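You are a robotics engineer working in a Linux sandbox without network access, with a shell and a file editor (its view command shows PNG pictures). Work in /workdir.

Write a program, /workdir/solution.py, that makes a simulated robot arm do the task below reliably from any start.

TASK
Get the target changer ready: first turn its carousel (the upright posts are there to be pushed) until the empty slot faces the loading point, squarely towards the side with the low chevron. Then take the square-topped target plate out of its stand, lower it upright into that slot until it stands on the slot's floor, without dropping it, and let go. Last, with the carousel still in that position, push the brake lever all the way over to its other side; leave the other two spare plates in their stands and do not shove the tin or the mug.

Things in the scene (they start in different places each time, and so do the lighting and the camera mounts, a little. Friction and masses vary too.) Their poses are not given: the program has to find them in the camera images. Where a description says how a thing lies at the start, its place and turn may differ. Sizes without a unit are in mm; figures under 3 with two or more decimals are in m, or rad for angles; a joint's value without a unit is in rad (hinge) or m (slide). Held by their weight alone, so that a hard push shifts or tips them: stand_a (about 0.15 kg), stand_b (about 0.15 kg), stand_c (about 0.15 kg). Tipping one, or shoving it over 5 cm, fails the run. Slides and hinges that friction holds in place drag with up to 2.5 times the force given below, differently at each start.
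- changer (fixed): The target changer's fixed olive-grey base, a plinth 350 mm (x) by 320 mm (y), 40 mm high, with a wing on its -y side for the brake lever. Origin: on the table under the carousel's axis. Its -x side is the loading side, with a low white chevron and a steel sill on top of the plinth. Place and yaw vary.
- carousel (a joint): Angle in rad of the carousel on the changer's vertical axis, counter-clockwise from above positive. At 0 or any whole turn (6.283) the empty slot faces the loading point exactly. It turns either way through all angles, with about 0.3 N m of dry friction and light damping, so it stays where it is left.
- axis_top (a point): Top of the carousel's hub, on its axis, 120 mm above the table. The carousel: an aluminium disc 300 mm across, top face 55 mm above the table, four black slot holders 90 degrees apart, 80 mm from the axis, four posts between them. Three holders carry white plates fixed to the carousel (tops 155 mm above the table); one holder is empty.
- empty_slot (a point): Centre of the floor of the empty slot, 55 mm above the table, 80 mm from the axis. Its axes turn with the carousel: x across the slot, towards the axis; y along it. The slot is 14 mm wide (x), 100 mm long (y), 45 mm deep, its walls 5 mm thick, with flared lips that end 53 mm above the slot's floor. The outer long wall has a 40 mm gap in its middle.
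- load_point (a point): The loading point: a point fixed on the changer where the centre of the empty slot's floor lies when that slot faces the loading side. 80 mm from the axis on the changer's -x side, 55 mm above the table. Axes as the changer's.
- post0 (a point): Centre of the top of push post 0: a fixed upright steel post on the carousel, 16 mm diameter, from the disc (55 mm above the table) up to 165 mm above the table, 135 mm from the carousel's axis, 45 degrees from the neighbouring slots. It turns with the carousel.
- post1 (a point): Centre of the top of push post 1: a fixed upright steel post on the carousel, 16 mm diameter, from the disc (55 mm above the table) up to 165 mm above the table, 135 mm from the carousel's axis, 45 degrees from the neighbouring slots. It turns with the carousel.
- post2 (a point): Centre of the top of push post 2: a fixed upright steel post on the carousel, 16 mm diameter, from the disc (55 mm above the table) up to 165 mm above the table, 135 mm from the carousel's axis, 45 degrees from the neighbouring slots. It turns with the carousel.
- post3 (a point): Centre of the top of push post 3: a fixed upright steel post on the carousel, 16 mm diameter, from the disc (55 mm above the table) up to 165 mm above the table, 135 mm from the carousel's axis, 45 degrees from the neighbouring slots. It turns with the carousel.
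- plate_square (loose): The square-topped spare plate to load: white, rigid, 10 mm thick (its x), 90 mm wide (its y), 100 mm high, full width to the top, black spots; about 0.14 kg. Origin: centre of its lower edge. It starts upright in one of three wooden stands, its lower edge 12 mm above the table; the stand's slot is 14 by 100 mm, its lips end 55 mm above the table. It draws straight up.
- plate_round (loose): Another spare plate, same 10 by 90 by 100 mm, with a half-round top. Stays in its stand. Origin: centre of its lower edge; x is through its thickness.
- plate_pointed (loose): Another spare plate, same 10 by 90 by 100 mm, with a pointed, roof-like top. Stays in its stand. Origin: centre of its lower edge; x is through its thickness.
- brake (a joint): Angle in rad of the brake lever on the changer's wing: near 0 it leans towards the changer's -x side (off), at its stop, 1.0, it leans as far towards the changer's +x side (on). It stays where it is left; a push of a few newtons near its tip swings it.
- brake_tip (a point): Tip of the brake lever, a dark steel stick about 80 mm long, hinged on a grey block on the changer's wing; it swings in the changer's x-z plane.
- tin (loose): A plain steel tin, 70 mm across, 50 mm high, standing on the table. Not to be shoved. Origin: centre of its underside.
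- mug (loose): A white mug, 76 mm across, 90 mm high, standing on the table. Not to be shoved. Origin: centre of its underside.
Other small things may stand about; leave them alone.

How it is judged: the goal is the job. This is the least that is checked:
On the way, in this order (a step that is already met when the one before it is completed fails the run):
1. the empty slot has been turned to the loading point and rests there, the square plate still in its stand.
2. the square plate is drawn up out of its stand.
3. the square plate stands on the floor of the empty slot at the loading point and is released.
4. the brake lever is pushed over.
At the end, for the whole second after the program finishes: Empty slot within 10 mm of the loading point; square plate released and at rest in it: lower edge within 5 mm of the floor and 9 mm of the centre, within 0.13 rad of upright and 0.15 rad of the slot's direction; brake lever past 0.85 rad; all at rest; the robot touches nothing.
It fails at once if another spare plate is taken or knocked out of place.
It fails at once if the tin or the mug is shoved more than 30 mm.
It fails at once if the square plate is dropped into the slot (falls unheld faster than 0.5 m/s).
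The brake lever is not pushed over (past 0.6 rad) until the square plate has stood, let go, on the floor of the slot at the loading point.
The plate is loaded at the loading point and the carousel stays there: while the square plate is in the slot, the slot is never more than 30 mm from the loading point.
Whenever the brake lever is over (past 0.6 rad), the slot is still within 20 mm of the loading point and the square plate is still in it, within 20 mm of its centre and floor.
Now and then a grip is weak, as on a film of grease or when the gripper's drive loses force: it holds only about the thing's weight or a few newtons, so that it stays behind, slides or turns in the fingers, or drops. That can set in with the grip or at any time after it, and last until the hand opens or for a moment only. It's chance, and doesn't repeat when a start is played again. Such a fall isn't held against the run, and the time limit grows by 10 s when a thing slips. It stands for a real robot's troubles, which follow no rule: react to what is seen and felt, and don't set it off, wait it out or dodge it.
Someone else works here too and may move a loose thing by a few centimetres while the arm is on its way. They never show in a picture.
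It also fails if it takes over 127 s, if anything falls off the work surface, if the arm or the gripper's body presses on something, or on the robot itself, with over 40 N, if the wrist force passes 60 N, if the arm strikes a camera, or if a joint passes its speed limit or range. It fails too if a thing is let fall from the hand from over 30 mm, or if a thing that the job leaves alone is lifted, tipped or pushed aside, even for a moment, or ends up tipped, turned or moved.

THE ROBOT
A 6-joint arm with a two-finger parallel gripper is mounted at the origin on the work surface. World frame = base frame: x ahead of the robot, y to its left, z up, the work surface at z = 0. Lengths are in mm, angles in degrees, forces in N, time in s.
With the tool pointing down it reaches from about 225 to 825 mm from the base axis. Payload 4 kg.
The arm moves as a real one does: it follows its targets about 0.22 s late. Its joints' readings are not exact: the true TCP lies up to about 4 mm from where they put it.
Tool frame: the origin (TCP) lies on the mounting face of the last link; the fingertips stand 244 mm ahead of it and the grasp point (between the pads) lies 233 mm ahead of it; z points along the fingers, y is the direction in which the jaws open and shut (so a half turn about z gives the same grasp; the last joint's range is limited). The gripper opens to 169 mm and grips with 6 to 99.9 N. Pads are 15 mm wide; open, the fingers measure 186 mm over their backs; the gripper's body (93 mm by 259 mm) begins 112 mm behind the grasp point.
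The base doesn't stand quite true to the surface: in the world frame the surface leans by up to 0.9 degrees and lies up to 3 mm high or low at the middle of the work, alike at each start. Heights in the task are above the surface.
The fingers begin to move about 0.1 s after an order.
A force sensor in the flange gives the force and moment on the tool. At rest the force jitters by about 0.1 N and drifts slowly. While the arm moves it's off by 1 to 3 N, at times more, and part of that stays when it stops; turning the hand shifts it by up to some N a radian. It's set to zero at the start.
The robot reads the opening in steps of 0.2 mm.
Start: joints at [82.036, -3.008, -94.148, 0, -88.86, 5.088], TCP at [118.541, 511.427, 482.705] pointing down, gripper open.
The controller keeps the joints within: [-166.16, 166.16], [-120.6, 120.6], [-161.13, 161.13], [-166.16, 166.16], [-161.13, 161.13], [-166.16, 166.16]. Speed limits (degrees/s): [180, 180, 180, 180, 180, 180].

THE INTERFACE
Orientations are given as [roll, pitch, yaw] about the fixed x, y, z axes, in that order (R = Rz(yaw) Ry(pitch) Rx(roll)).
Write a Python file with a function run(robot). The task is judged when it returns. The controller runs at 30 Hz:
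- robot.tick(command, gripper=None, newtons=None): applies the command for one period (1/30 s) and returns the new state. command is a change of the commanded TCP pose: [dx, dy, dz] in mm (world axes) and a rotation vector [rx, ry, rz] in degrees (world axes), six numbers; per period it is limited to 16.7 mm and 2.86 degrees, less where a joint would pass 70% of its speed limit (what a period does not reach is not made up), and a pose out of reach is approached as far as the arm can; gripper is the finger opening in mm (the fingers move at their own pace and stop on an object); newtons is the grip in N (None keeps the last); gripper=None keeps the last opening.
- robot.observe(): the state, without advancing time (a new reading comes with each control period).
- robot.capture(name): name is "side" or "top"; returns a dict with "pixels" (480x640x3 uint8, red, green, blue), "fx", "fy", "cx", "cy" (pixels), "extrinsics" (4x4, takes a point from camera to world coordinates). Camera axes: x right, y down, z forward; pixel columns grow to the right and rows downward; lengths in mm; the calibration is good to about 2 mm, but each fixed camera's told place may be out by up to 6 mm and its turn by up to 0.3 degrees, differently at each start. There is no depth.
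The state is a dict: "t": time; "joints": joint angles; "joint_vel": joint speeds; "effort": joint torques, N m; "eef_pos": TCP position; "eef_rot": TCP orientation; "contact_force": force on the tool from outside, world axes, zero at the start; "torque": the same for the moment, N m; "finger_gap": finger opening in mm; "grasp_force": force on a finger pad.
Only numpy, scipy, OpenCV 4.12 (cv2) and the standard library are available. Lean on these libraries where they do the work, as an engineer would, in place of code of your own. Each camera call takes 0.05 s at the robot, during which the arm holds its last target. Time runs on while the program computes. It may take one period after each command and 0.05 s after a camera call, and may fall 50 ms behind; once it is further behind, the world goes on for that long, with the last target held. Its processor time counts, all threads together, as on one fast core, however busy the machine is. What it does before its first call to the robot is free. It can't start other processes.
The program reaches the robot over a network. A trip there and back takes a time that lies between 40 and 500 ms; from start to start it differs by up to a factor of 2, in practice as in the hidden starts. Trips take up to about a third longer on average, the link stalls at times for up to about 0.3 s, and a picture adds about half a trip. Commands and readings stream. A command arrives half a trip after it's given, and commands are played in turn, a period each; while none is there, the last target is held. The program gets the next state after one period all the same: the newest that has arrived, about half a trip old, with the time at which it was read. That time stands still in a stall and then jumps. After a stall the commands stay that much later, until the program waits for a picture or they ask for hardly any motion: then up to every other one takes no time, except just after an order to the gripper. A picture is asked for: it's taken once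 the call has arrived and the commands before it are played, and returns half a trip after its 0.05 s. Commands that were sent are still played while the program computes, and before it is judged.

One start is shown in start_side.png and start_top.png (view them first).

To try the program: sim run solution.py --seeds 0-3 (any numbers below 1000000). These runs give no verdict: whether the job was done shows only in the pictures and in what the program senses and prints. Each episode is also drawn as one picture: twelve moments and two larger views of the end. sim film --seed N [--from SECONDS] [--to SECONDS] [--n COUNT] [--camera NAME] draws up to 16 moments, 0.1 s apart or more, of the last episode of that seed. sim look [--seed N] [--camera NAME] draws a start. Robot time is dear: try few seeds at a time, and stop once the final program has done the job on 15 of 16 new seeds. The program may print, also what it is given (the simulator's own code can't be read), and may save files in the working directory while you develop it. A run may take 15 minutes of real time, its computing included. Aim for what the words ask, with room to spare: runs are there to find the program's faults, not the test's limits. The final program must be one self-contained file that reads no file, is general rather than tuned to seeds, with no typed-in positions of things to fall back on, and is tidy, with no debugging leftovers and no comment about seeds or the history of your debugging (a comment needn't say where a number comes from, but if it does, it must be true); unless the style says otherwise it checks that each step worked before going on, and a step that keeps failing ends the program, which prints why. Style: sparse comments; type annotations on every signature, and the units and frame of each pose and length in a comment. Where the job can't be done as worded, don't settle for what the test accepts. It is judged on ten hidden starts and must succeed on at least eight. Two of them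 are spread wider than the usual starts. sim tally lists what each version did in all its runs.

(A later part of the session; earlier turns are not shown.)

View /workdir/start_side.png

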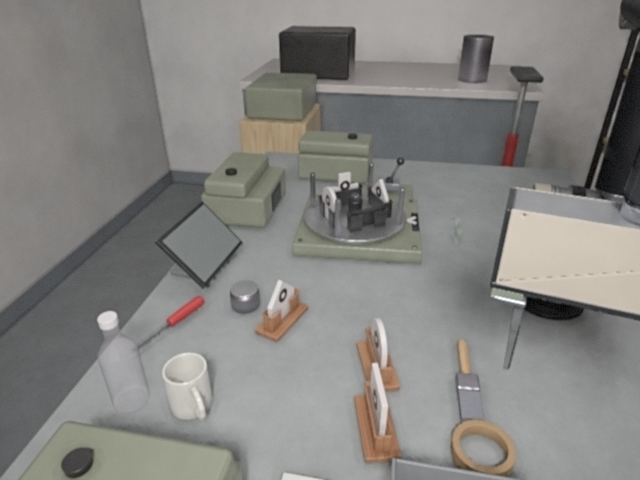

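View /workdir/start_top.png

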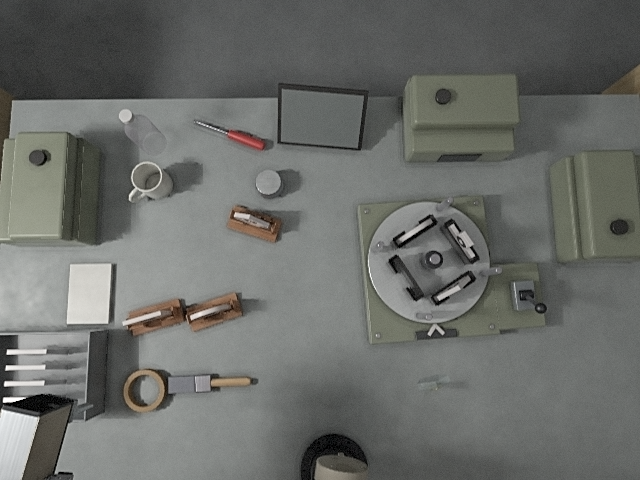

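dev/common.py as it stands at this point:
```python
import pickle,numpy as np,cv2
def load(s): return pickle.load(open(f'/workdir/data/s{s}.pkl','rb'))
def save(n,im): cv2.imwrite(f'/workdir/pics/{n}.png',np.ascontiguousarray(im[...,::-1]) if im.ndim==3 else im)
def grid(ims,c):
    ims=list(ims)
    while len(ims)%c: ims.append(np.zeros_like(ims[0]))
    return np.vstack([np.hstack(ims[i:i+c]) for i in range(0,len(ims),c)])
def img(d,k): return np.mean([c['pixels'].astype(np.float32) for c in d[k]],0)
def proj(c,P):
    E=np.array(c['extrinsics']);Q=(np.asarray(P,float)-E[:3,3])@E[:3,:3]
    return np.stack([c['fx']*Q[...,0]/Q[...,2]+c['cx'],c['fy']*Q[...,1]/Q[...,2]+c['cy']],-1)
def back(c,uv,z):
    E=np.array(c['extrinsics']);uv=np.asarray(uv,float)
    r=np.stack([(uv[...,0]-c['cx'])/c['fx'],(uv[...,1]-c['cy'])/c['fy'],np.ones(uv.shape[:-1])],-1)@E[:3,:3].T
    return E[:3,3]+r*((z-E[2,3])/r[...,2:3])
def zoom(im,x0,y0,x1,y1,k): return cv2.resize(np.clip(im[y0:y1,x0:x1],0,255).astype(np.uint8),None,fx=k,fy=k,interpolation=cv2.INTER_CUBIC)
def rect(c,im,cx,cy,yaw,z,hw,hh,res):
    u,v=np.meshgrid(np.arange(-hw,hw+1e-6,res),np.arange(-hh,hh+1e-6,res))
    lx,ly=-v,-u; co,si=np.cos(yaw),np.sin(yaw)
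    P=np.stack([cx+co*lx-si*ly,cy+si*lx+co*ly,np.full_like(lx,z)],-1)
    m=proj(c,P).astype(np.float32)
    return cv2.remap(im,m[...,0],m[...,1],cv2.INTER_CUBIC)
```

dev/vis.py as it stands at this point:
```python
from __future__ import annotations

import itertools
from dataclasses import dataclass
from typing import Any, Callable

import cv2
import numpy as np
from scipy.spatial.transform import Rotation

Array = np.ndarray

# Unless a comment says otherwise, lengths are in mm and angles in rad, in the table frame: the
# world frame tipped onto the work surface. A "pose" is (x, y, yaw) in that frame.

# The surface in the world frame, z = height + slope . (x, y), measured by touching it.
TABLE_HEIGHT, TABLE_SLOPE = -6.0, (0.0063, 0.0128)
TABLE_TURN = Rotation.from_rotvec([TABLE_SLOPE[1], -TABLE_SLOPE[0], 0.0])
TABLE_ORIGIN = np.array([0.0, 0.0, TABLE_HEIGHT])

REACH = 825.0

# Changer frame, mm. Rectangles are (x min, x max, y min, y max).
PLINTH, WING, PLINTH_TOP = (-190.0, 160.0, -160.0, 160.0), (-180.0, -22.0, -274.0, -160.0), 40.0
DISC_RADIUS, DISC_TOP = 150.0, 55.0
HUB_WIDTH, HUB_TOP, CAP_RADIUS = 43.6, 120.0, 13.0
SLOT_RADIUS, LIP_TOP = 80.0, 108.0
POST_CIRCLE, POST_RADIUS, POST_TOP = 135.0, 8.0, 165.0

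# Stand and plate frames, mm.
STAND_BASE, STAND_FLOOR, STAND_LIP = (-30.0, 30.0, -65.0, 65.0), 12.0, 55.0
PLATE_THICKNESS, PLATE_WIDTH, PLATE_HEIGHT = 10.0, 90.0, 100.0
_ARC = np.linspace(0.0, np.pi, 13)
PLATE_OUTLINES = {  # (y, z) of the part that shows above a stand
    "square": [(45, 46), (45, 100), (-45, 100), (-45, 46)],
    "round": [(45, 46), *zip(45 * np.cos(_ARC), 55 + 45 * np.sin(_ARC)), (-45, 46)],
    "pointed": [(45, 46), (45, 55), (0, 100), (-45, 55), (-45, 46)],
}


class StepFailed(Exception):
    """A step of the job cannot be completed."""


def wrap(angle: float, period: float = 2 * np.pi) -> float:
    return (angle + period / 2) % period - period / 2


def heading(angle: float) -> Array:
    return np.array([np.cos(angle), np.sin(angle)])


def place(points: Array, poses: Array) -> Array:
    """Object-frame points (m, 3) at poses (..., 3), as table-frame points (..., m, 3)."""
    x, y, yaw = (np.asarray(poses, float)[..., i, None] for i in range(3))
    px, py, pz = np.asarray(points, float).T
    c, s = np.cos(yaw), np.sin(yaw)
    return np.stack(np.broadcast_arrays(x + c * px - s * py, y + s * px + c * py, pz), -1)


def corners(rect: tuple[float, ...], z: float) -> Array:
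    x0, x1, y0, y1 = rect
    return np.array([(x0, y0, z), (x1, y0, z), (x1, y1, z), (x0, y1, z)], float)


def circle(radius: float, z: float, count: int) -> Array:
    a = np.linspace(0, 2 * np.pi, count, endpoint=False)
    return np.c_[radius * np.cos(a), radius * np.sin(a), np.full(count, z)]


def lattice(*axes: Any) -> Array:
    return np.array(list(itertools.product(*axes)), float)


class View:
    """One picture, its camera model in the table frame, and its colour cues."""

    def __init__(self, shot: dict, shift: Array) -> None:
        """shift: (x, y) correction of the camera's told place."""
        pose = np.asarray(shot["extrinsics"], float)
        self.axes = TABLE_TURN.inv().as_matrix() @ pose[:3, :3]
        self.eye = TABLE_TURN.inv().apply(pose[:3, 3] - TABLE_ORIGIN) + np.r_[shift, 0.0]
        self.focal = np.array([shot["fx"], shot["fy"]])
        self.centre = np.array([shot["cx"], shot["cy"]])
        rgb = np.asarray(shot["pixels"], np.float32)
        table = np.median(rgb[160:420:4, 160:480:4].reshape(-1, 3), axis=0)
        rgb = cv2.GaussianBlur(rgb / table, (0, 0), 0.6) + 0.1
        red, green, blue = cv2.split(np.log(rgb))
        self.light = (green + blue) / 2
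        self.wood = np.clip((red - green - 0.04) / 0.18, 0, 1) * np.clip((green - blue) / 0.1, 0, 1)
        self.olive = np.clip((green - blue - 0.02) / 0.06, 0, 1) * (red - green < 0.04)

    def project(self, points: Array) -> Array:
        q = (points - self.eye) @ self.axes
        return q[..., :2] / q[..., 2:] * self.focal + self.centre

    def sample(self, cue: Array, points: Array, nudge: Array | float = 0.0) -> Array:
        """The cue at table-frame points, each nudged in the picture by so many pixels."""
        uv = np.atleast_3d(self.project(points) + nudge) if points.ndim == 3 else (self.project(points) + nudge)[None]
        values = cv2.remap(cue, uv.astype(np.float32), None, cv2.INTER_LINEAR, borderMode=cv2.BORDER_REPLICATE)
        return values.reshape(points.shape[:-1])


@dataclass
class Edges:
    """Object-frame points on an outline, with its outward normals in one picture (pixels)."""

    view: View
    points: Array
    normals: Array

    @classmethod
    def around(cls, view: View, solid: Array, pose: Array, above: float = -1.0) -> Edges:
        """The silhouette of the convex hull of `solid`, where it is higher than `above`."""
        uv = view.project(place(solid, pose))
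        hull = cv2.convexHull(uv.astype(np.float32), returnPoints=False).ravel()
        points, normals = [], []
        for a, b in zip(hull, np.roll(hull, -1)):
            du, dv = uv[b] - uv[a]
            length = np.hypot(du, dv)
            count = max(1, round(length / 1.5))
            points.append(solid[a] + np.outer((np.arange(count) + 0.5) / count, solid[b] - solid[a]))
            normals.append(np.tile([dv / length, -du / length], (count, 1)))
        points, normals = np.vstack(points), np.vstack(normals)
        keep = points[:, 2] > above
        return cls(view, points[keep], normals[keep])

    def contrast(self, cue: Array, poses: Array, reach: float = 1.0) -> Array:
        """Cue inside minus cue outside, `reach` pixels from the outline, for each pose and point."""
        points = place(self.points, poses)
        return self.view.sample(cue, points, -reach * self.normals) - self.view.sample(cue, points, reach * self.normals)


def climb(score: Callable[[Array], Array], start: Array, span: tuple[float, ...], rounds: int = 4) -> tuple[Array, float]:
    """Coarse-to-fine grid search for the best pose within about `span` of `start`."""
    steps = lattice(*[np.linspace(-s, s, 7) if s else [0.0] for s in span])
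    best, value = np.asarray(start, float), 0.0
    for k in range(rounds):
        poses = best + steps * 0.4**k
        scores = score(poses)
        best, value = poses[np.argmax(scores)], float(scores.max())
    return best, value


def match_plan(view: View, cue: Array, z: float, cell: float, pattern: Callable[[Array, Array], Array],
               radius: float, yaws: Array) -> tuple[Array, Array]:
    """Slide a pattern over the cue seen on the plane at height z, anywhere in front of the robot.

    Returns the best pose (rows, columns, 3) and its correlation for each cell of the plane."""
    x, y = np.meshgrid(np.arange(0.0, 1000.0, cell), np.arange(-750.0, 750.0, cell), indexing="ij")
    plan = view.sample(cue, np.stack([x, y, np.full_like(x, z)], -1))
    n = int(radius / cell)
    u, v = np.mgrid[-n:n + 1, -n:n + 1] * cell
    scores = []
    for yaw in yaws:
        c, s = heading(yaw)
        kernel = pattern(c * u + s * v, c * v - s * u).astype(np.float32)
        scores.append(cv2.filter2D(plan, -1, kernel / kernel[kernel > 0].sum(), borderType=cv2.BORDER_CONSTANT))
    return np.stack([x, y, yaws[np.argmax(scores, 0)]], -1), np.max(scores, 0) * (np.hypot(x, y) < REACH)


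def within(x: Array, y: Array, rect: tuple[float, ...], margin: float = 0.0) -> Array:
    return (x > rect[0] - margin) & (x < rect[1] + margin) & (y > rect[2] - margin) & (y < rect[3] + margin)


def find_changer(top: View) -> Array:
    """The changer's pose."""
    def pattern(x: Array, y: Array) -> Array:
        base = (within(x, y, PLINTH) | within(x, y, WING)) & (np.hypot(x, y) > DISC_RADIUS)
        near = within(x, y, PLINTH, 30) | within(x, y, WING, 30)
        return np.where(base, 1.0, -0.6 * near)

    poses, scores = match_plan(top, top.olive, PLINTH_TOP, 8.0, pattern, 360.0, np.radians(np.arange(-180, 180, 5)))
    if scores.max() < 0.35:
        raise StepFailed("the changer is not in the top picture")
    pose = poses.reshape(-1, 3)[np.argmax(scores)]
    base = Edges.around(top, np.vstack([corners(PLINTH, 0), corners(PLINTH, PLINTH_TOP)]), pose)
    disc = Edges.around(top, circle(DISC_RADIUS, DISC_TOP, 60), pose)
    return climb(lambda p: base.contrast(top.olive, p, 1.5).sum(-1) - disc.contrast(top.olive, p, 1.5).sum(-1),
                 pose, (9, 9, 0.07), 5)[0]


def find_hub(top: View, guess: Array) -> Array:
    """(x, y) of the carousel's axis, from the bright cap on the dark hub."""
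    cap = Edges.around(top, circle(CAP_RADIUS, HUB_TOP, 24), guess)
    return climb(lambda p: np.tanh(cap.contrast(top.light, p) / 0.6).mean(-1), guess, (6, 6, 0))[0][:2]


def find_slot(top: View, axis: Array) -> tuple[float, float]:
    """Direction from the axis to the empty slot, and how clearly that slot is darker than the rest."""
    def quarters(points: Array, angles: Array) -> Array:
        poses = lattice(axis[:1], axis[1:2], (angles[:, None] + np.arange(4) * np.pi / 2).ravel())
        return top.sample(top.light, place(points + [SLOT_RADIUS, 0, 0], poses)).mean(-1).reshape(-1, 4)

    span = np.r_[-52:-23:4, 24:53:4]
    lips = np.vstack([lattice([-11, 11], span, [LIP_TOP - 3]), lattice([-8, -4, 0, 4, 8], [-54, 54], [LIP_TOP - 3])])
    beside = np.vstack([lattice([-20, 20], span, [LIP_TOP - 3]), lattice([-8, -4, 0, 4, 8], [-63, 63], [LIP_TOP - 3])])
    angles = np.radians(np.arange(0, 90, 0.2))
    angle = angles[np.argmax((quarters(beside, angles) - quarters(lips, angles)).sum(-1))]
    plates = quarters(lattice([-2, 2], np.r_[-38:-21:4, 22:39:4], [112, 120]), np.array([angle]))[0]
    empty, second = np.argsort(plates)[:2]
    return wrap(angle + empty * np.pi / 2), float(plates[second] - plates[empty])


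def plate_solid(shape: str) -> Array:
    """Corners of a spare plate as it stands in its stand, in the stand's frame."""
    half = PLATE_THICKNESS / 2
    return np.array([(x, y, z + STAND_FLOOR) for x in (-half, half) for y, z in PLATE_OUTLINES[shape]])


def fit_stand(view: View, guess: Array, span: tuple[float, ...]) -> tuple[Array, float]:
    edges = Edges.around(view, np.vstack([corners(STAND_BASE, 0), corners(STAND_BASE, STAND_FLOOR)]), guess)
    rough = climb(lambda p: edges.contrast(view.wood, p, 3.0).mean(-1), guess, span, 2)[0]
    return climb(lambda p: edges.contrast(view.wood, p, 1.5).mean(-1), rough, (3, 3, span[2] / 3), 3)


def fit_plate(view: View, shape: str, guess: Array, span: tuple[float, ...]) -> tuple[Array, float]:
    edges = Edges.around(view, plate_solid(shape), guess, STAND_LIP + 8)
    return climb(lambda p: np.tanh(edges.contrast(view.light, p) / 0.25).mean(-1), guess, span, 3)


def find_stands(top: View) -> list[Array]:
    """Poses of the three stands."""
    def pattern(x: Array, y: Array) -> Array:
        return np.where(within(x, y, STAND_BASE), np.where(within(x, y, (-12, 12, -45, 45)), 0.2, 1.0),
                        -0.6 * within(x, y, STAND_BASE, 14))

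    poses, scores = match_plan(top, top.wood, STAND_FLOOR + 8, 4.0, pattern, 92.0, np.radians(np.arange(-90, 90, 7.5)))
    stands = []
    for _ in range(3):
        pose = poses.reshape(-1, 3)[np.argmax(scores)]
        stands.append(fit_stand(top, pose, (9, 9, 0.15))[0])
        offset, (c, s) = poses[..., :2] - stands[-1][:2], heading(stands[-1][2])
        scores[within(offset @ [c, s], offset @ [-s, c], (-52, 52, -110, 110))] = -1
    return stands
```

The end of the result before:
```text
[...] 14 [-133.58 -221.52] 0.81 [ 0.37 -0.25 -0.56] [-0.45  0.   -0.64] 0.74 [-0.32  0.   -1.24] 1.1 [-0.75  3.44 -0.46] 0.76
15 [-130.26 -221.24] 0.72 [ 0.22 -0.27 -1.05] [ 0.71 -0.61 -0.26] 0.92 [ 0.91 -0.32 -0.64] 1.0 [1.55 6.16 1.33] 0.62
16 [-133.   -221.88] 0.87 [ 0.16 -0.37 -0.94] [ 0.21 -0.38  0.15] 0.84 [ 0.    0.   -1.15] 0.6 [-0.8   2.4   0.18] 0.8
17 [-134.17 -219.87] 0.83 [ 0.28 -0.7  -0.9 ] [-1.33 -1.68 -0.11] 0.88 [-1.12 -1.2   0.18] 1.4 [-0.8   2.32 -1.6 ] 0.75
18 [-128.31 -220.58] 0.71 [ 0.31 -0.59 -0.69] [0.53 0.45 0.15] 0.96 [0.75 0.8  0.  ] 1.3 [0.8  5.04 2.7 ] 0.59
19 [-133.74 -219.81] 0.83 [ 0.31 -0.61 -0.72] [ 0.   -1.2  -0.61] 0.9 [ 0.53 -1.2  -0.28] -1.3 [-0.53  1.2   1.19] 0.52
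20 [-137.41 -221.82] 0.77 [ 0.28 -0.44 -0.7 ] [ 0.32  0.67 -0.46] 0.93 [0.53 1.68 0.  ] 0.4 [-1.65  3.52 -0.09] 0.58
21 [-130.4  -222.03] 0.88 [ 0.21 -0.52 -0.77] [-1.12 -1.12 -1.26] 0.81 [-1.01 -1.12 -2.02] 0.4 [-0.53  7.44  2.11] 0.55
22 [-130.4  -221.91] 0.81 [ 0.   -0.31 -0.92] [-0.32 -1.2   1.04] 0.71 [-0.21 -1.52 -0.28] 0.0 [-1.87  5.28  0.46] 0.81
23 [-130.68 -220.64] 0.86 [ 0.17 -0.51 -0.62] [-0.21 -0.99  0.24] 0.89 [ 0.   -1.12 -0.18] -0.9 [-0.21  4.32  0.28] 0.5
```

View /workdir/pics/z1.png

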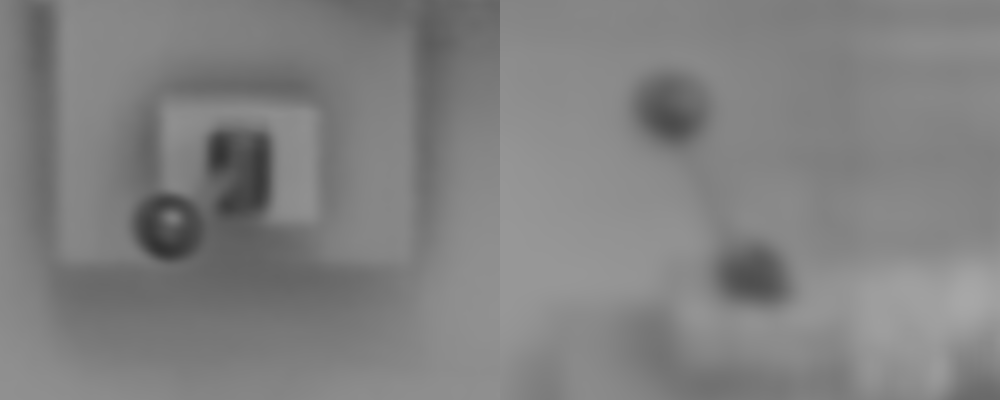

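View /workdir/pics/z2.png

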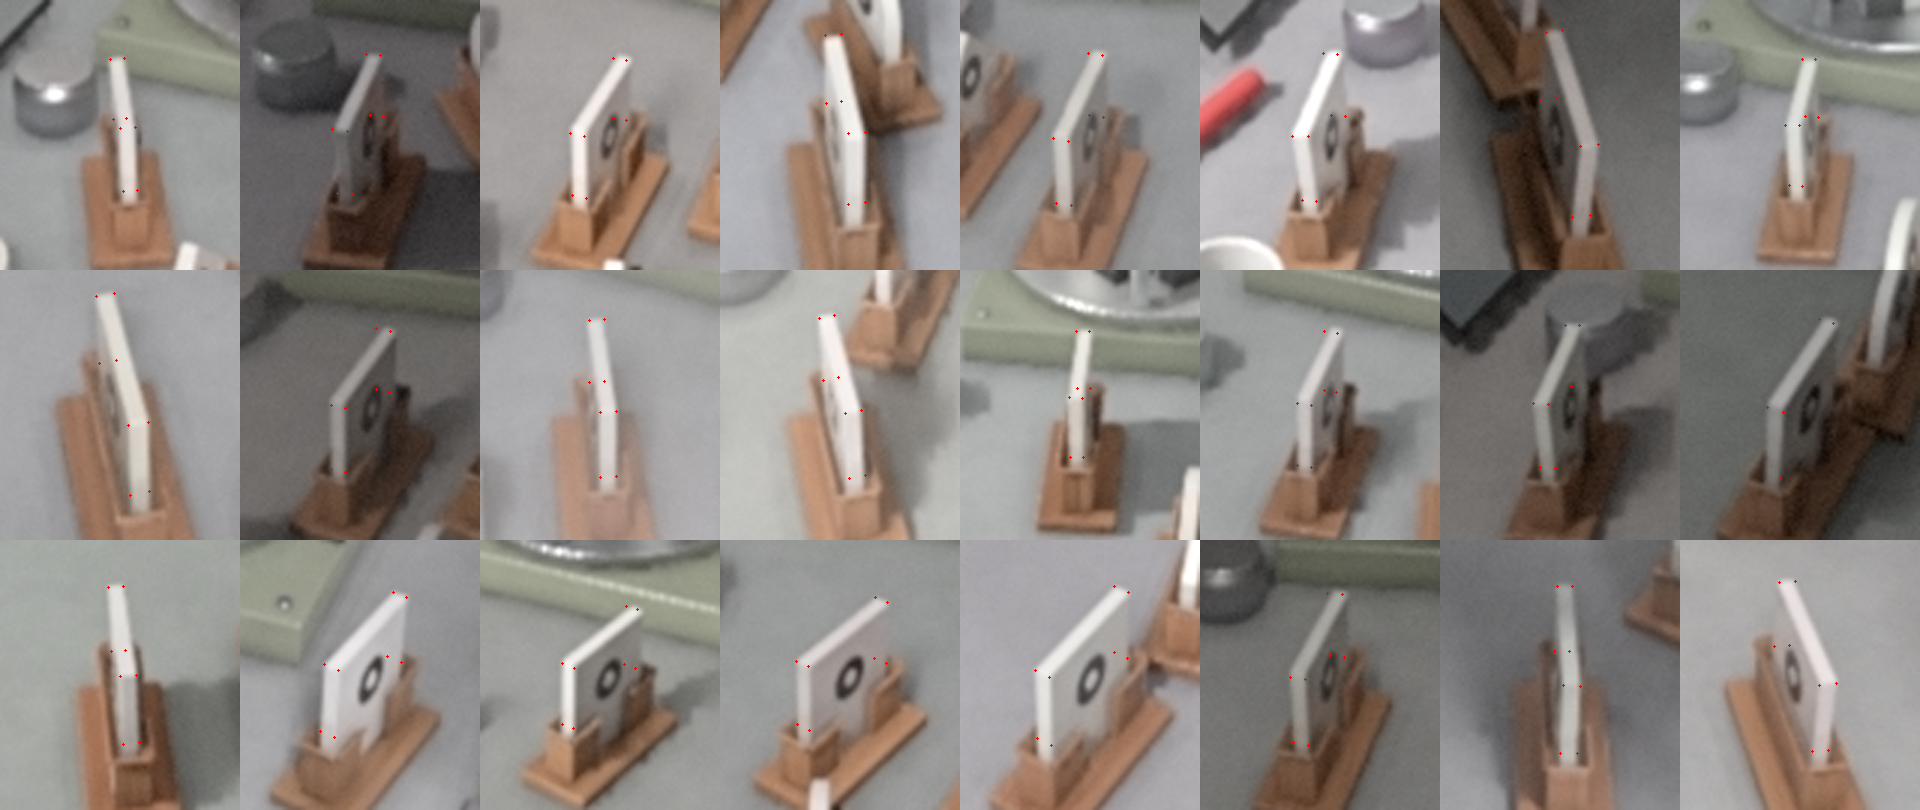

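```bash
cd /workdir/dev; python3 - <<'E'
s=open('vis.py').read()
s=s.replace("POST_CIRCLE, POST_RADIUS, POST_TOP = 135.0, 8.0, 165.0\n","""POST_CIRCLE, POST_RADIUS, POST_TOP = 135.0, 8.0, 165.0
LEVER_PIVOT, LEVER_LENGTH, KNOB_RADIUS = np.array([-100.0, -222.0, 68.0]), 80.0, 13.0
LEVER_STOP = 1.0  # rad; the lever stands upright at half of this
""")
s=s.replace("REACH = 825.0\n","""# Robot, mm. The "tip" is the point between the fingertips.
REACH, WRIST_OFFSET, TIP_LENGTH = 825.0, 46.0, 244.0
FINGER_BACK = 7.0  # from a pad's face to the finger's back, near the tip
LAST_JOINT_RANGE = np.radians(155.0)
LOOKOUT = np.array([245.0, 0.0, 230.0])  # tip position that leaves both cameras a clear view
TRAVEL_HEIGHT, CARRY_HEIGHT = 200.0, 255.0  # of the tip
GRIP_HEIGHT = 63.0  # of the tip above the held plate's lower edge
PERIOD = 1 / 30  # s
""")
s+='''

def fit_top_edge(top: View, guess: Array, z: float) -> tuple[Array, float]:
    """Pose of an upright square plate from its bright top edge at height z, and the fit's quality."""
    x, y = PLATE_THICKNESS / 2, PLATE_WIDTH / 2
    edges = Edges.around(top, corners((-x, x, -y, y), z), guess)
    return climb(lambda p: np.tanh(edges.contrast(top.light, p) / 0.4).mean(-1), guess, (4, 6, 0.06))


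def find_square_plate(top: View, side: View) -> tuple[Array, Array]:
    """The square plate's pose, and the pose at which the side camera sees its stand."""
    found = []
    for stand in find_stands(top):
        from_side = fit_stand(side, stand, (21, 21, 0.03))[0]
        fits = [fit_plate(top, shape, stand, (2, 2, 0.02))[1] + fit_plate(side, shape, from_side, (2, 6, 0.02))[1]
                for shape in PLATE_OUTLINES]
        found.append((fits[0] - max(fits[1:]), stand, from_side))
    found.sort(key=lambda entry: -entry[0])
    (squareness, stand, from_side), runner_up = found[0], found[1][0]
    plate, quality = fit_top_edge(top, stand, STAND_FLOOR + PLATE_HEIGHT)
    DBG('square', [round(f[0], 2) for f in found], plate, stand, quality)
    if squareness < max(-0.15, runner_up + 0.1) or quality < 0.45:
        raise StepFailed("no stand clearly holds the square plate")
    plate[2] = (plate[2] + stand[2]) / 2
    return plate, from_side


def knob_point(angle: float) -> Array:
    """Centre of the brake lever's knob in the changer's frame."""
    lean = angle - LEVER_STOP / 2
    return LEVER_PIVOT + LEVER_LENGTH * np.array([np.sin(lean), 0.0, np.cos(lean)])


def find_lever(top: View, changer: Array) -> tuple[float, float]:
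    """The brake lever's angle, and how far its knob lies off the modelled plane (changer y)."""
    fits = []
    for angle in np.arange(-0.1, LEVER_STOP + 0.11, 0.02):
        edges = Edges.around(top, circle(KNOB_RADIUS, 0.0, 20) + knob_point(angle), changer)
        offsets = np.arange(-5.0, 5.1, 1.0)
        poses = changer + np.outer(offsets, np.r_[heading(changer[2] + np.pi / 2), 0.0])
        scores = -np.tanh(edges.contrast(top.light, poses) / 0.4).mean(-1)
        fits.append((scores.max(), angle, offsets[np.argmax(scores)]))
    quality, angle, offset = max(fits)
    DBG('lever', quality, angle, offset)
    if quality < 0.4:
        raise StepFailed("the brake lever's knob is not in the top picture")
    return angle, offset


def tool_turn(yaw: float) -> Rotation:
    """Fingers straight down, the jaws moving along the direction `yaw`."""
    return Rotation.from_euler("xz", [np.pi, yaw + np.pi / 2])


def last_joint(point: Array, yaw: float) -> float:
    """Angle of the last joint with the tip over `point` and the jaws along `yaw`."""
    bearing = np.arctan2(point[1], point[0]) + np.arcsin(WRIST_OFFSET / np.hypot(point[0], point[1]))
    return bearing - yaw - np.pi / 2


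class Arm:
    """Smooth moves of the tip. `tip` and `yaw` (the direction the jaws move along) are the commanded values."""

    def __init__(self, robot: Any) -> None:
        self.robot = robot
        self.state = robot.observe()
        self.adopt_reading()

    def adopt_reading(self) -> None:
        self.tcp = np.array(self.state["eef_pos"], float)  # world frame
        self.turn = Rotation.from_euler("xyz", self.state["eef_rot"], degrees=True)  # world frame
        self.tip, self.yaw = self.felt_tip(), np.radians(self.state["eef_rot"][2]) - np.pi / 2

    def felt_tip(self, short: float = 0.0) -> Array:
        """Where the joints' readings put the tip, or the point `short` mm behind it."""
        turn = Rotation.from_euler("xyz", self.state["eef_rot"], degrees=True)
        world = self.state["eef_pos"] + turn.apply([0.0, 0.0, TIP_LENGTH - short])
        return TABLE_TURN.inv().apply(world - TABLE_ORIGIN)

    @property
    def force(self) -> Array:
        return np.array(self.state["contact_force"], float)

    @property
    def gap(self) -> float:
        return float(self.state["finger_gap"])

    def command(self, tip: Array, yaw: float) -> None:
        turn = TABLE_TURN * tool_turn(yaw)
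        tcp = TABLE_TURN.apply(tip) + TABLE_ORIGIN - turn.apply([0.0, 0.0, TIP_LENGTH])
        self.state = self.robot.tick([*(tcp - self.tcp), *(turn * self.turn.inv()).as_rotvec(degrees=True)])
        self.tcp, self.turn, self.tip, self.yaw = tcp, turn, np.array(tip, float), yaw

    def follow(self, path: Callable[[float], tuple[Array, float]], seconds: float) -> None:
        """Run along path(0..1) -> (tip, yaw), easing in and out."""
        count = int(np.ceil(max(seconds, 0.25) / PERIOD))
        for s in np.arange(1, count + 1) / count:
            self.command(*path(s * s * (3 - 2 * s)))

    def move(self, tip: Array, yaw: float | None = None, speed: float = 220.0) -> None:
        """Straight move at a mean speed in mm/s."""
        start, way = self.tip, np.asarray(tip, float) - self.tip
        start_yaw, twist = self.yaw, 0.0 if yaw is None else yaw - self.yaw
        length = np.linalg.norm(way)
        seconds = max(length / speed, np.sqrt(length / 150.0), abs(twist) / 0.85)
        self.follow(lambda s: (start + s * way, start_yaw + s * twist), seconds)

    def to_height(self, z: float, speed: float = 220.0) -> None:
        self.move(np.r_[self.tip[:2], z], speed=speed)

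    def travel(self, point: Array, yaw: float, z: float = TRAVEL_HEIGHT) -> None:
        """Rise clear of everything, then move to height z over `point`."""
        if self.tip[2] < min(z, TRAVEL_HEIGHT) - 1:
            self.to_height(min(z, TRAVEL_HEIGHT))
        self.move(np.r_[point[:2], z], yaw)

    def nearest_yaw(self, point: Array, yaw: float, period: float = np.pi) -> float:
        """Of the yaws that differ from `yaw` by whole periods, the nearest that the last joint allows."""
        options = [y for y in yaw + period * np.arange(-8, 9) if abs(last_joint(point, y)) < LAST_JOINT_RANGE]
        return min(options, key=lambda y: abs(y - self.yaw))

    def wait(self, done: Callable[[], bool], least: float, most: float) -> None:
        """Hold until done(), or until the readings have stood still for a while after `least` seconds."""
        seen = []
        for k in range(int(most / PERIOD)):
            self.command(self.tip, self.yaw)
            seen.append(np.r_[self.state["t"], self.felt_tip(), self.gap])
            earlier = [s for s in seen if s[0] <= seen[-1][0] - 0.2]
            still = earlier and seen[-1][0] - seen[0][0] >= least and np.abs(seen[-1] - earlier[-1])[1:].max() < 0.25
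            if done() or still:
                return

    def settle(self) -> None:
        self.wait(lambda: np.linalg.norm(self.felt_tip() - self.tip) < 0.5, 0.8, 2.5)

    def set_jaws(self, gap: float, newtons: float) -> None:
        self.state = self.robot.tick([0.0] * 6, gripper=gap, newtons=newtons)

    def work_jaws(self, gap: float, newtons: float) -> None:
        """Set the jaws and wait until they are there, or have stopped on something."""
        self.set_jaws(gap, newtons)
        self.wait(lambda: abs(self.gap - gap) < 1.0, 0.9, 3.0)


def attempt(step: Callable[[], Any], tries: int) -> Any:
    for left in reversed(range(tries)):
        try:
            return step()
        except StepFailed as failure:
            if not left:
                raise
            print(f"Trying again: {failure}.")


class Job:
    def __init__(self, robot: Any) -> None:
        self.robot = robot
        self.arm = Arm(robot)
        self.shift = np.zeros(2)  # (x, y) correction of the top camera's place, found by touch
        self.changer = np.zeros(3)  # pose
        self.slot = 0.0  # direction from the axis to the empty slot

    def view(self, name: str) -> View:
        return View(self.robot.capture(name), self.shift if name == "top" else np.zeros(2))

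    def look(self) -> View:
        """Get out of the way and take a top picture."""
        self.arm.travel(LOOKOUT, self.arm.nearest_yaw(LOOKOUT, 0.0), LOOKOUT[2])
        return self.view("top")

    def slot_error(self) -> float:
        return wrap(self.changer[2] + np.pi - self.slot)

    def slot_pose(self) -> Array:
        return np.r_[self.changer[:2] + SLOT_RADIUS * heading(self.slot), wrap(self.slot + np.pi)]

    def read_slot(self, top: View) -> None:
        slot, margin = find_slot(top, self.changer[:2])
        if margin < 0.15:
            raise StepFailed("no slot of the carousel is clearly empty")
        self.slot = slot
        DBG('slot err', np.degrees(self.slot_error()), margin)

    def survey(self) -> None:
        top = self.view("top")
        self.changer = find_changer(top)
        self.changer[:2] = find_hub(top, self.changer)
        self.read_slot(top)

    def touch_hub(self) -> None:
        """Close the fingers gently on the hub, two ways, to tie the top camera to the arm."""
        arm, axis, opening = self.arm, self.changer[:2].copy(), 78.0
        first = arm.nearest_yaw(axis, self.slot + np.pi / 4, np.pi / 2)
        second = first + np.copysign(np.pi / 2, last_joint(axis, first))
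        arm.set_jaws(opening, 6.0)
        arm.travel(axis, first)
        arm.wait(lambda: False, 0.8, 2.5)
        arm.adopt_reading()
        arm.move(np.r_[axis, HUB_TOP - 24], first, speed=110.0)
        for count, yaw in enumerate([first, second, first]):
            arm.move(np.r_[axis, arm.tip[2]], yaw)
            arm.settle()
            arm.work_jaws(0.0, 6.0)
            gap, pull = arm.gap, (arm.felt_tip(8.0)[:2] - axis) @ heading(yaw)
            arm.work_jaws(opening, 6.0)
            if abs(gap - HUB_WIDTH - 8) > 16:
                raise StepFailed("the hub is not between the fingers")
            offset = pull + np.copysign(max(gap - HUB_WIDTH, 0.0) / 2, pull)
            DBG('hub', gap, pull, offset)
            axis += offset * heading(yaw)
            if count == 1 and abs(offset) < 6.0:
                break
        self.shift += axis - self.changer[:2]
        self.changer[:2] = axis
        DBG('shift', self.shift)

    def push_post(self, turn: float) -> None:
        """Turn the carousel by pushing a post round with the back of a finger."""
        arm, axis, sense = self.arm, self.changer[:2], np.sign(turn)

        def behind(post: float, clearance: float = 0.0) -> Array:
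            back = sense * (POST_RADIUS + FINGER_BACK + clearance) * heading(post + np.pi / 2)
            return np.r_[axis + POST_CIRCLE * heading(post) - back, POST_TOP - 28]

        options = []
        for post, halves in itertools.product(self.slot + np.pi / 4 + np.arange(4) * np.pi / 2, range(-6, 4)):
            yaw, sweep = post + np.pi / 2 + halves * np.pi, np.linspace(0.0, turn, 9)
            if all(abs(last_joint(behind(post + s), yaw + s)) < LAST_JOINT_RANGE for s in sweep):
                farthest = max(np.hypot(*behind(post + s)[:2]) for s in sweep)
                options.append((farthest / 100 + abs(yaw - arm.yaw), post, yaw))
        _, post, yaw = min(options)
        arm.to_height(max(arm.tip[2], TRAVEL_HEIGHT))
        arm.set_jaws(0.0, 30.0)
        arm.travel(behind(post, 10.0), yaw)
        arm.move(behind(post, 10.0), speed=120.0)
        arm.move(behind(post), speed=20.0)
        arm.follow(lambda s: (behind(post + s * turn), yaw + s * turn), 0.6 + abs(turn) / 0.55)
        arm.settle()
        DBG('push', np.degrees(turn), (arm.felt_tip() - arm.tip), arm.force)
        arm.move(behind(post + turn, 8.0), speed=40.0)

    def turn_carousel(self) -> View:
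        """Bring the empty slot to the loading point; returns the picture that shows it there."""
        for _ in range(4):
            self.push_post(self.slot_error())
            top = self.look()
            self.read_slot(top)
            if abs(self.slot_error()) < np.radians(2.0):
                return top
        raise StepFailed("the empty slot does not come to rest at the loading point")

    def reach_plate(self, top: View) -> Array:
        """Put the open fingers round the square plate, checking that nobody has moved it; returns its pose."""
        arm = self.arm
        arm.set_jaws(44.0, 15.0)
        for _ in range(4):
            plate, stand = find_square_plate(top, self.view("side"))
            arm.travel(plate, arm.nearest_yaw(plate, plate[2]))
            arm.to_height(STAND_FLOOR + PLATE_HEIGHT + 25)
            moved = fit_stand(self.view("side"), stand, (30, 30, 0.15))[0] - stand
            DBG('moved', moved)
            if np.all(np.abs(moved) < [3.0, 5.0, 0.06]):
                arm.to_height(STAND_FLOOR + GRIP_HEIGHT, 80.0)
                arm.settle()
                return plate
            top = self.look()
        raise StepFailed("the square plate does not stay where it was seen")

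    def holds_plate(self) -> bool:
        return abs(self.arm.gap - PLATE_THICKNESS) < 2.5

    def take_plate(self, top: View) -> None:
        arm = self.arm
        self.reach_plate(top)
        SNAP('pre')
        arm.work_jaws(0.0, 15.0)
        SNAP('grip')
        DBG('grip', arm.gap, arm.force)
        if not self.holds_plate():
            raise StepFailed("the fingers closed without the plate between them")
        arm.to_height(arm.tip[2] + 50, 60.0)
        arm.to_height(CARRY_HEIGHT, 150.0)
        arm.settle()
        SNAP('lift')
        if not self.holds_plate():
            raise StepFailed("the plate slipped out of the fingers")

    def seat_plate(self) -> None:
        arm, slot = self.arm, self.slot_pose()
        arm.move(np.r_[slot[:2], CARRY_HEIGHT], arm.nearest_yaw(slot, slot[2]), 180.0)
        arm.to_height(LIP_TOP + GRIP_HEIGHT + 10, 120.0)
        arm.settle()
        SNAP('above')
        if not self.holds_plate():
            raise StepFailed("the plate slipped out of the fingers")
        free = arm.force
        arm.to_height(DISC_TOP + GRIP_HEIGHT + 1, 35.0)
        for _ in range(4):
            arm.wait(lambda: False, 0.7, 2.0)
            DBG('seat', arm.tip[2] - DISC_TOP - GRIP_HEIGHT, arm.felt_tip() - arm.tip, arm.force - free)
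            if (arm.force - free)[2] > 3.0:
                break
            arm.to_height(arm.tip[2] - 2.0)
        arm.work_jaws(30.0, 15.0)

    def check_plate(self, top: View) -> None:
        slot = self.slot_pose()
        plate, quality = fit_top_edge(top, slot, DISC_TOP + PLATE_HEIGHT)
        DBG('check', plate - slot, quality)

    def push_lever(self, top: View) -> None:
        arm = self.arm
        angle, offset = find_lever(top, self.changer)

        def behind(lever: float, clearance: float) -> Array:
            x, y, _ = knob_point(lever)
            return place([[x - KNOB_RADIUS - FINGER_BACK - clearance, y + offset, knob_point(0.0)[2] - 10]], self.changer)[0]

        start = behind(angle, 10.0)
        arm.set_jaws(0.0, 30.0)
        arm.travel(start, arm.nearest_yaw(start, self.changer[2]))
        arm.move(start, speed=120.0)
        arm.settle()
        free = arm.force
        for overrun in (1.0, 4.0, 7.0, 10.0):
            arm.move(behind(LEVER_STOP, -overrun), speed=45.0)
            arm.wait(lambda: False, 0.7, 2.0)
            DBG('lever push', overrun, arm.felt_tip() - arm.tip, arm.force - free)
            if (free - arm.force)[:2] @ heading(self.changer[2]) > 8.0:
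                break
        arm.move(behind(LEVER_STOP, 10.0), speed=60.0)


def run(robot: Any) -> None:
    job = Job(robot)
    try:
        attempt(job.survey, 3)
        job.touch_hub()
        top = job.turn_carousel()
        job.take_plate(top)
        job.seat_plate()
        top = job.look()
        job.check_plate(top)
        job.push_lever(top)
        top = job.look()
        find_lever(top, job.changer)
        job.check_plate(top)
    except StepFailed as failure:
        print(f"Stopped: {failure}.")
'''
open('work.py','w').write(s)
E
cat > tail.py <<'E'

import pickle,hashlib
np.set_printoptions(precision=2,suppress=True,linewidth=200)
_R=None
class Rec:
    def __init__(s,r): s.r=r;s.log=[];s.caps=[];s.s=None;s.msgs=[]
    def observe(s): s.s=s.r.observe();return s.s
    def tick(s,c,gripper=None,newtons=None):
        s.s=s.r.tick(c,gripper=gripper,newtons=newtons);s.log.append(dict(s.s,g=gripper));return s.s
    def capture(s,n,tag=''):
        c=s.r.capture(n);s.caps.append((tag,n,c,s.r.observe(),len(s.log)));return c
def DBG(*a):
    _R.msgs.append((len(_R.log),a));print('%5.1f'%_R.s['t'],*[round(float(x),2) if isinstance(x,(float,np.floating)) else x for x in a])
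def SNAP(tag):
    if SNAPS:_R.capture('side',tag)
_run=run
def run(robot):
    global _R
    _R=Rec(robot)
    try:_run(_R)
    finally:
        h=hashlib.md5(_R.caps[0][2]['extrinsics'].tobytes()).hexdigest()[:6];print('HASH',h)
        pickle.dump(dict(log=_R.log,caps=_R.caps,msgs=_R.msgs),open(f'/workdir/data/r_{h}.pkl','wb'))
E
cat > go.sh <<'E'
#!/bin/bash
cd /workdir; (cat dev/work.py; echo "SNAPS=${2:-0}"; cat dev/tail.py) > dev/dbg.py
sim run dev/dbg.py --seeds $1 > /tmp/o.txt; grep -v -e HASH -e printed: /tmp/o.txt
python3 - <<'P'
import re,os
for b in re.split(r'(?m)^(?=seed \d+:)',open('/tmp/o.txt').read()):
    m=re.match(r'seed (\d+):.*?HASH (\w+)',b,re.S)
    if m: os.rename(f'data/r_{m[2]}.pkl',f'data/r{m[1]}.pkl')
P
E
chmod +x go.sh; time ./go.sh 0-1 1
```

```text
seed 0: ran (58.94 s, 0.57 s of it while the program computed)
  peaks (forces smoothed over 0.04 s; joint_speed as a share of its limit): {'wrist_N': 10.53, 'joint_speed': 0.39}
      0.0 slot err 94.08 0.7
      9.6 hub 43.82 1.83 1.93
     14.2 hub 43.82 5.01 5.12
     14.2 shift [-3.23 -4.42]
     21.7 push 94.08 [-3.54  3.31 -0.62] [3.12 3.75 3.55]
     24.0 slot err 1.08 0.51
     24.9 square [0.26, -0.55, -0.71] [635.73 172.29   0.41] [636.4  170.96   0.41] 0.73
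     28.4 moved [0. 0. 0.]
     32.6 grip 9.81 [-4.36 -0.17  0.57]
     43.5 seat 1.0 [ 0.12 -0.2   0.12] [ 0.22 -0.02 -0.04]
     44.4 seat -1.0 [ 0.22 -0.26  1.34] [-1.52  0.54  8.46]
     47.3 check [0.17 0.8  0.  ] 0.8
     47.3 lever 0.94 0.1 1.0
     53.9 lever push 1.0 [-3.42  0.36 -0.34] [-8.61  1.8   1.34]
     56.8 lever 0.93 1.0 1.0
     56.8 check [0.17 0.8  0.  ] 0.79
seed 1: ran (58.13 s, 0.53 s of it while the program computed)
  peaks (forces smoothed over 0.04 s; joint_speed as a share of its limit): {'wrist_N': 16.91, 'joint_speed': 0.39}
      0.0 slot err 97.01 0.36
      9.2 hub 57.12 6.37 13.13
     13.7 hub 43.82 3.44 3.55
     13.7 shift [  4.62 -12.79]
     21.5 push 97.01 [-1.17 -0.14 -0.63] [-7.25  1.76 -0.14]
     23.9 slot err -0.79 1.09
     24.5 square [0.29, -0.29, -0.64] [590.51 225.37  -0.01] [590.72 226.44  -0.02] 0.82
     27.9 moved [-0.4  -0.52  0.  ]
     31.7 grip 9.81 [0.58 0.74 0.12]
     42.5 seat 1.0 [ 0.1  -0.24  0.11] [ 0.32 -0.11  0.02]
     43.5 seat -1.0 [ 0.13 -0.26  1.32] [-0.22  0.02  7.15]
     46.3 check [0.21 1.71 0.01] 0.9
     46.3 lever 0.72 0.08 3.0
     53.0 lever push 1.0 [-4.34  0.07 -0.33] [-9.56  2.57  1.48]
     56.0 lever 0.85 1.0 3.0
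     56.0 check [0.32 2.48 0.01] 0.9
seed 0 drawn, picture: /workdir/pics/film_27_0.png
seed 1 drawn, picture: /workdir/pics/film_27_1.png
2 run

real	1m29.404s
user	0m0.070s
sys	0m0.033s
```

View /workdir/pics/film_27_0.png

```bash
cd /workdir/dev; cat > snaps.py <<'E'
from common import *
import sys,work as W
from scipy.spatial.transform import Rotation as Ro
rows=[]
for s in sys.argv[1:]:
    o=pickle.load(open(f'../data/r{s}.pkl','rb'));ims=[]
    for tag,n,c,st,k in o['caps']:
        if tag:
            t=st['eef_pos']+Ro.from_euler('xyz',st['eef_rot'],degrees=True).apply([0,0,254]);x,y=proj(c,t).astype(int)
            ims.append(zoom(np.pad(c['pixels'],((60,60),(60,60),(0,0))),x+15,y+5,x+105,y+115,5))
    rows+= (ims+[np.zeros_like(ims[0])]*4)[:4]
save('z1',grid(rows,4))
E
python3 snaps.py 0 1
```

View /workdir/pics/z1.png

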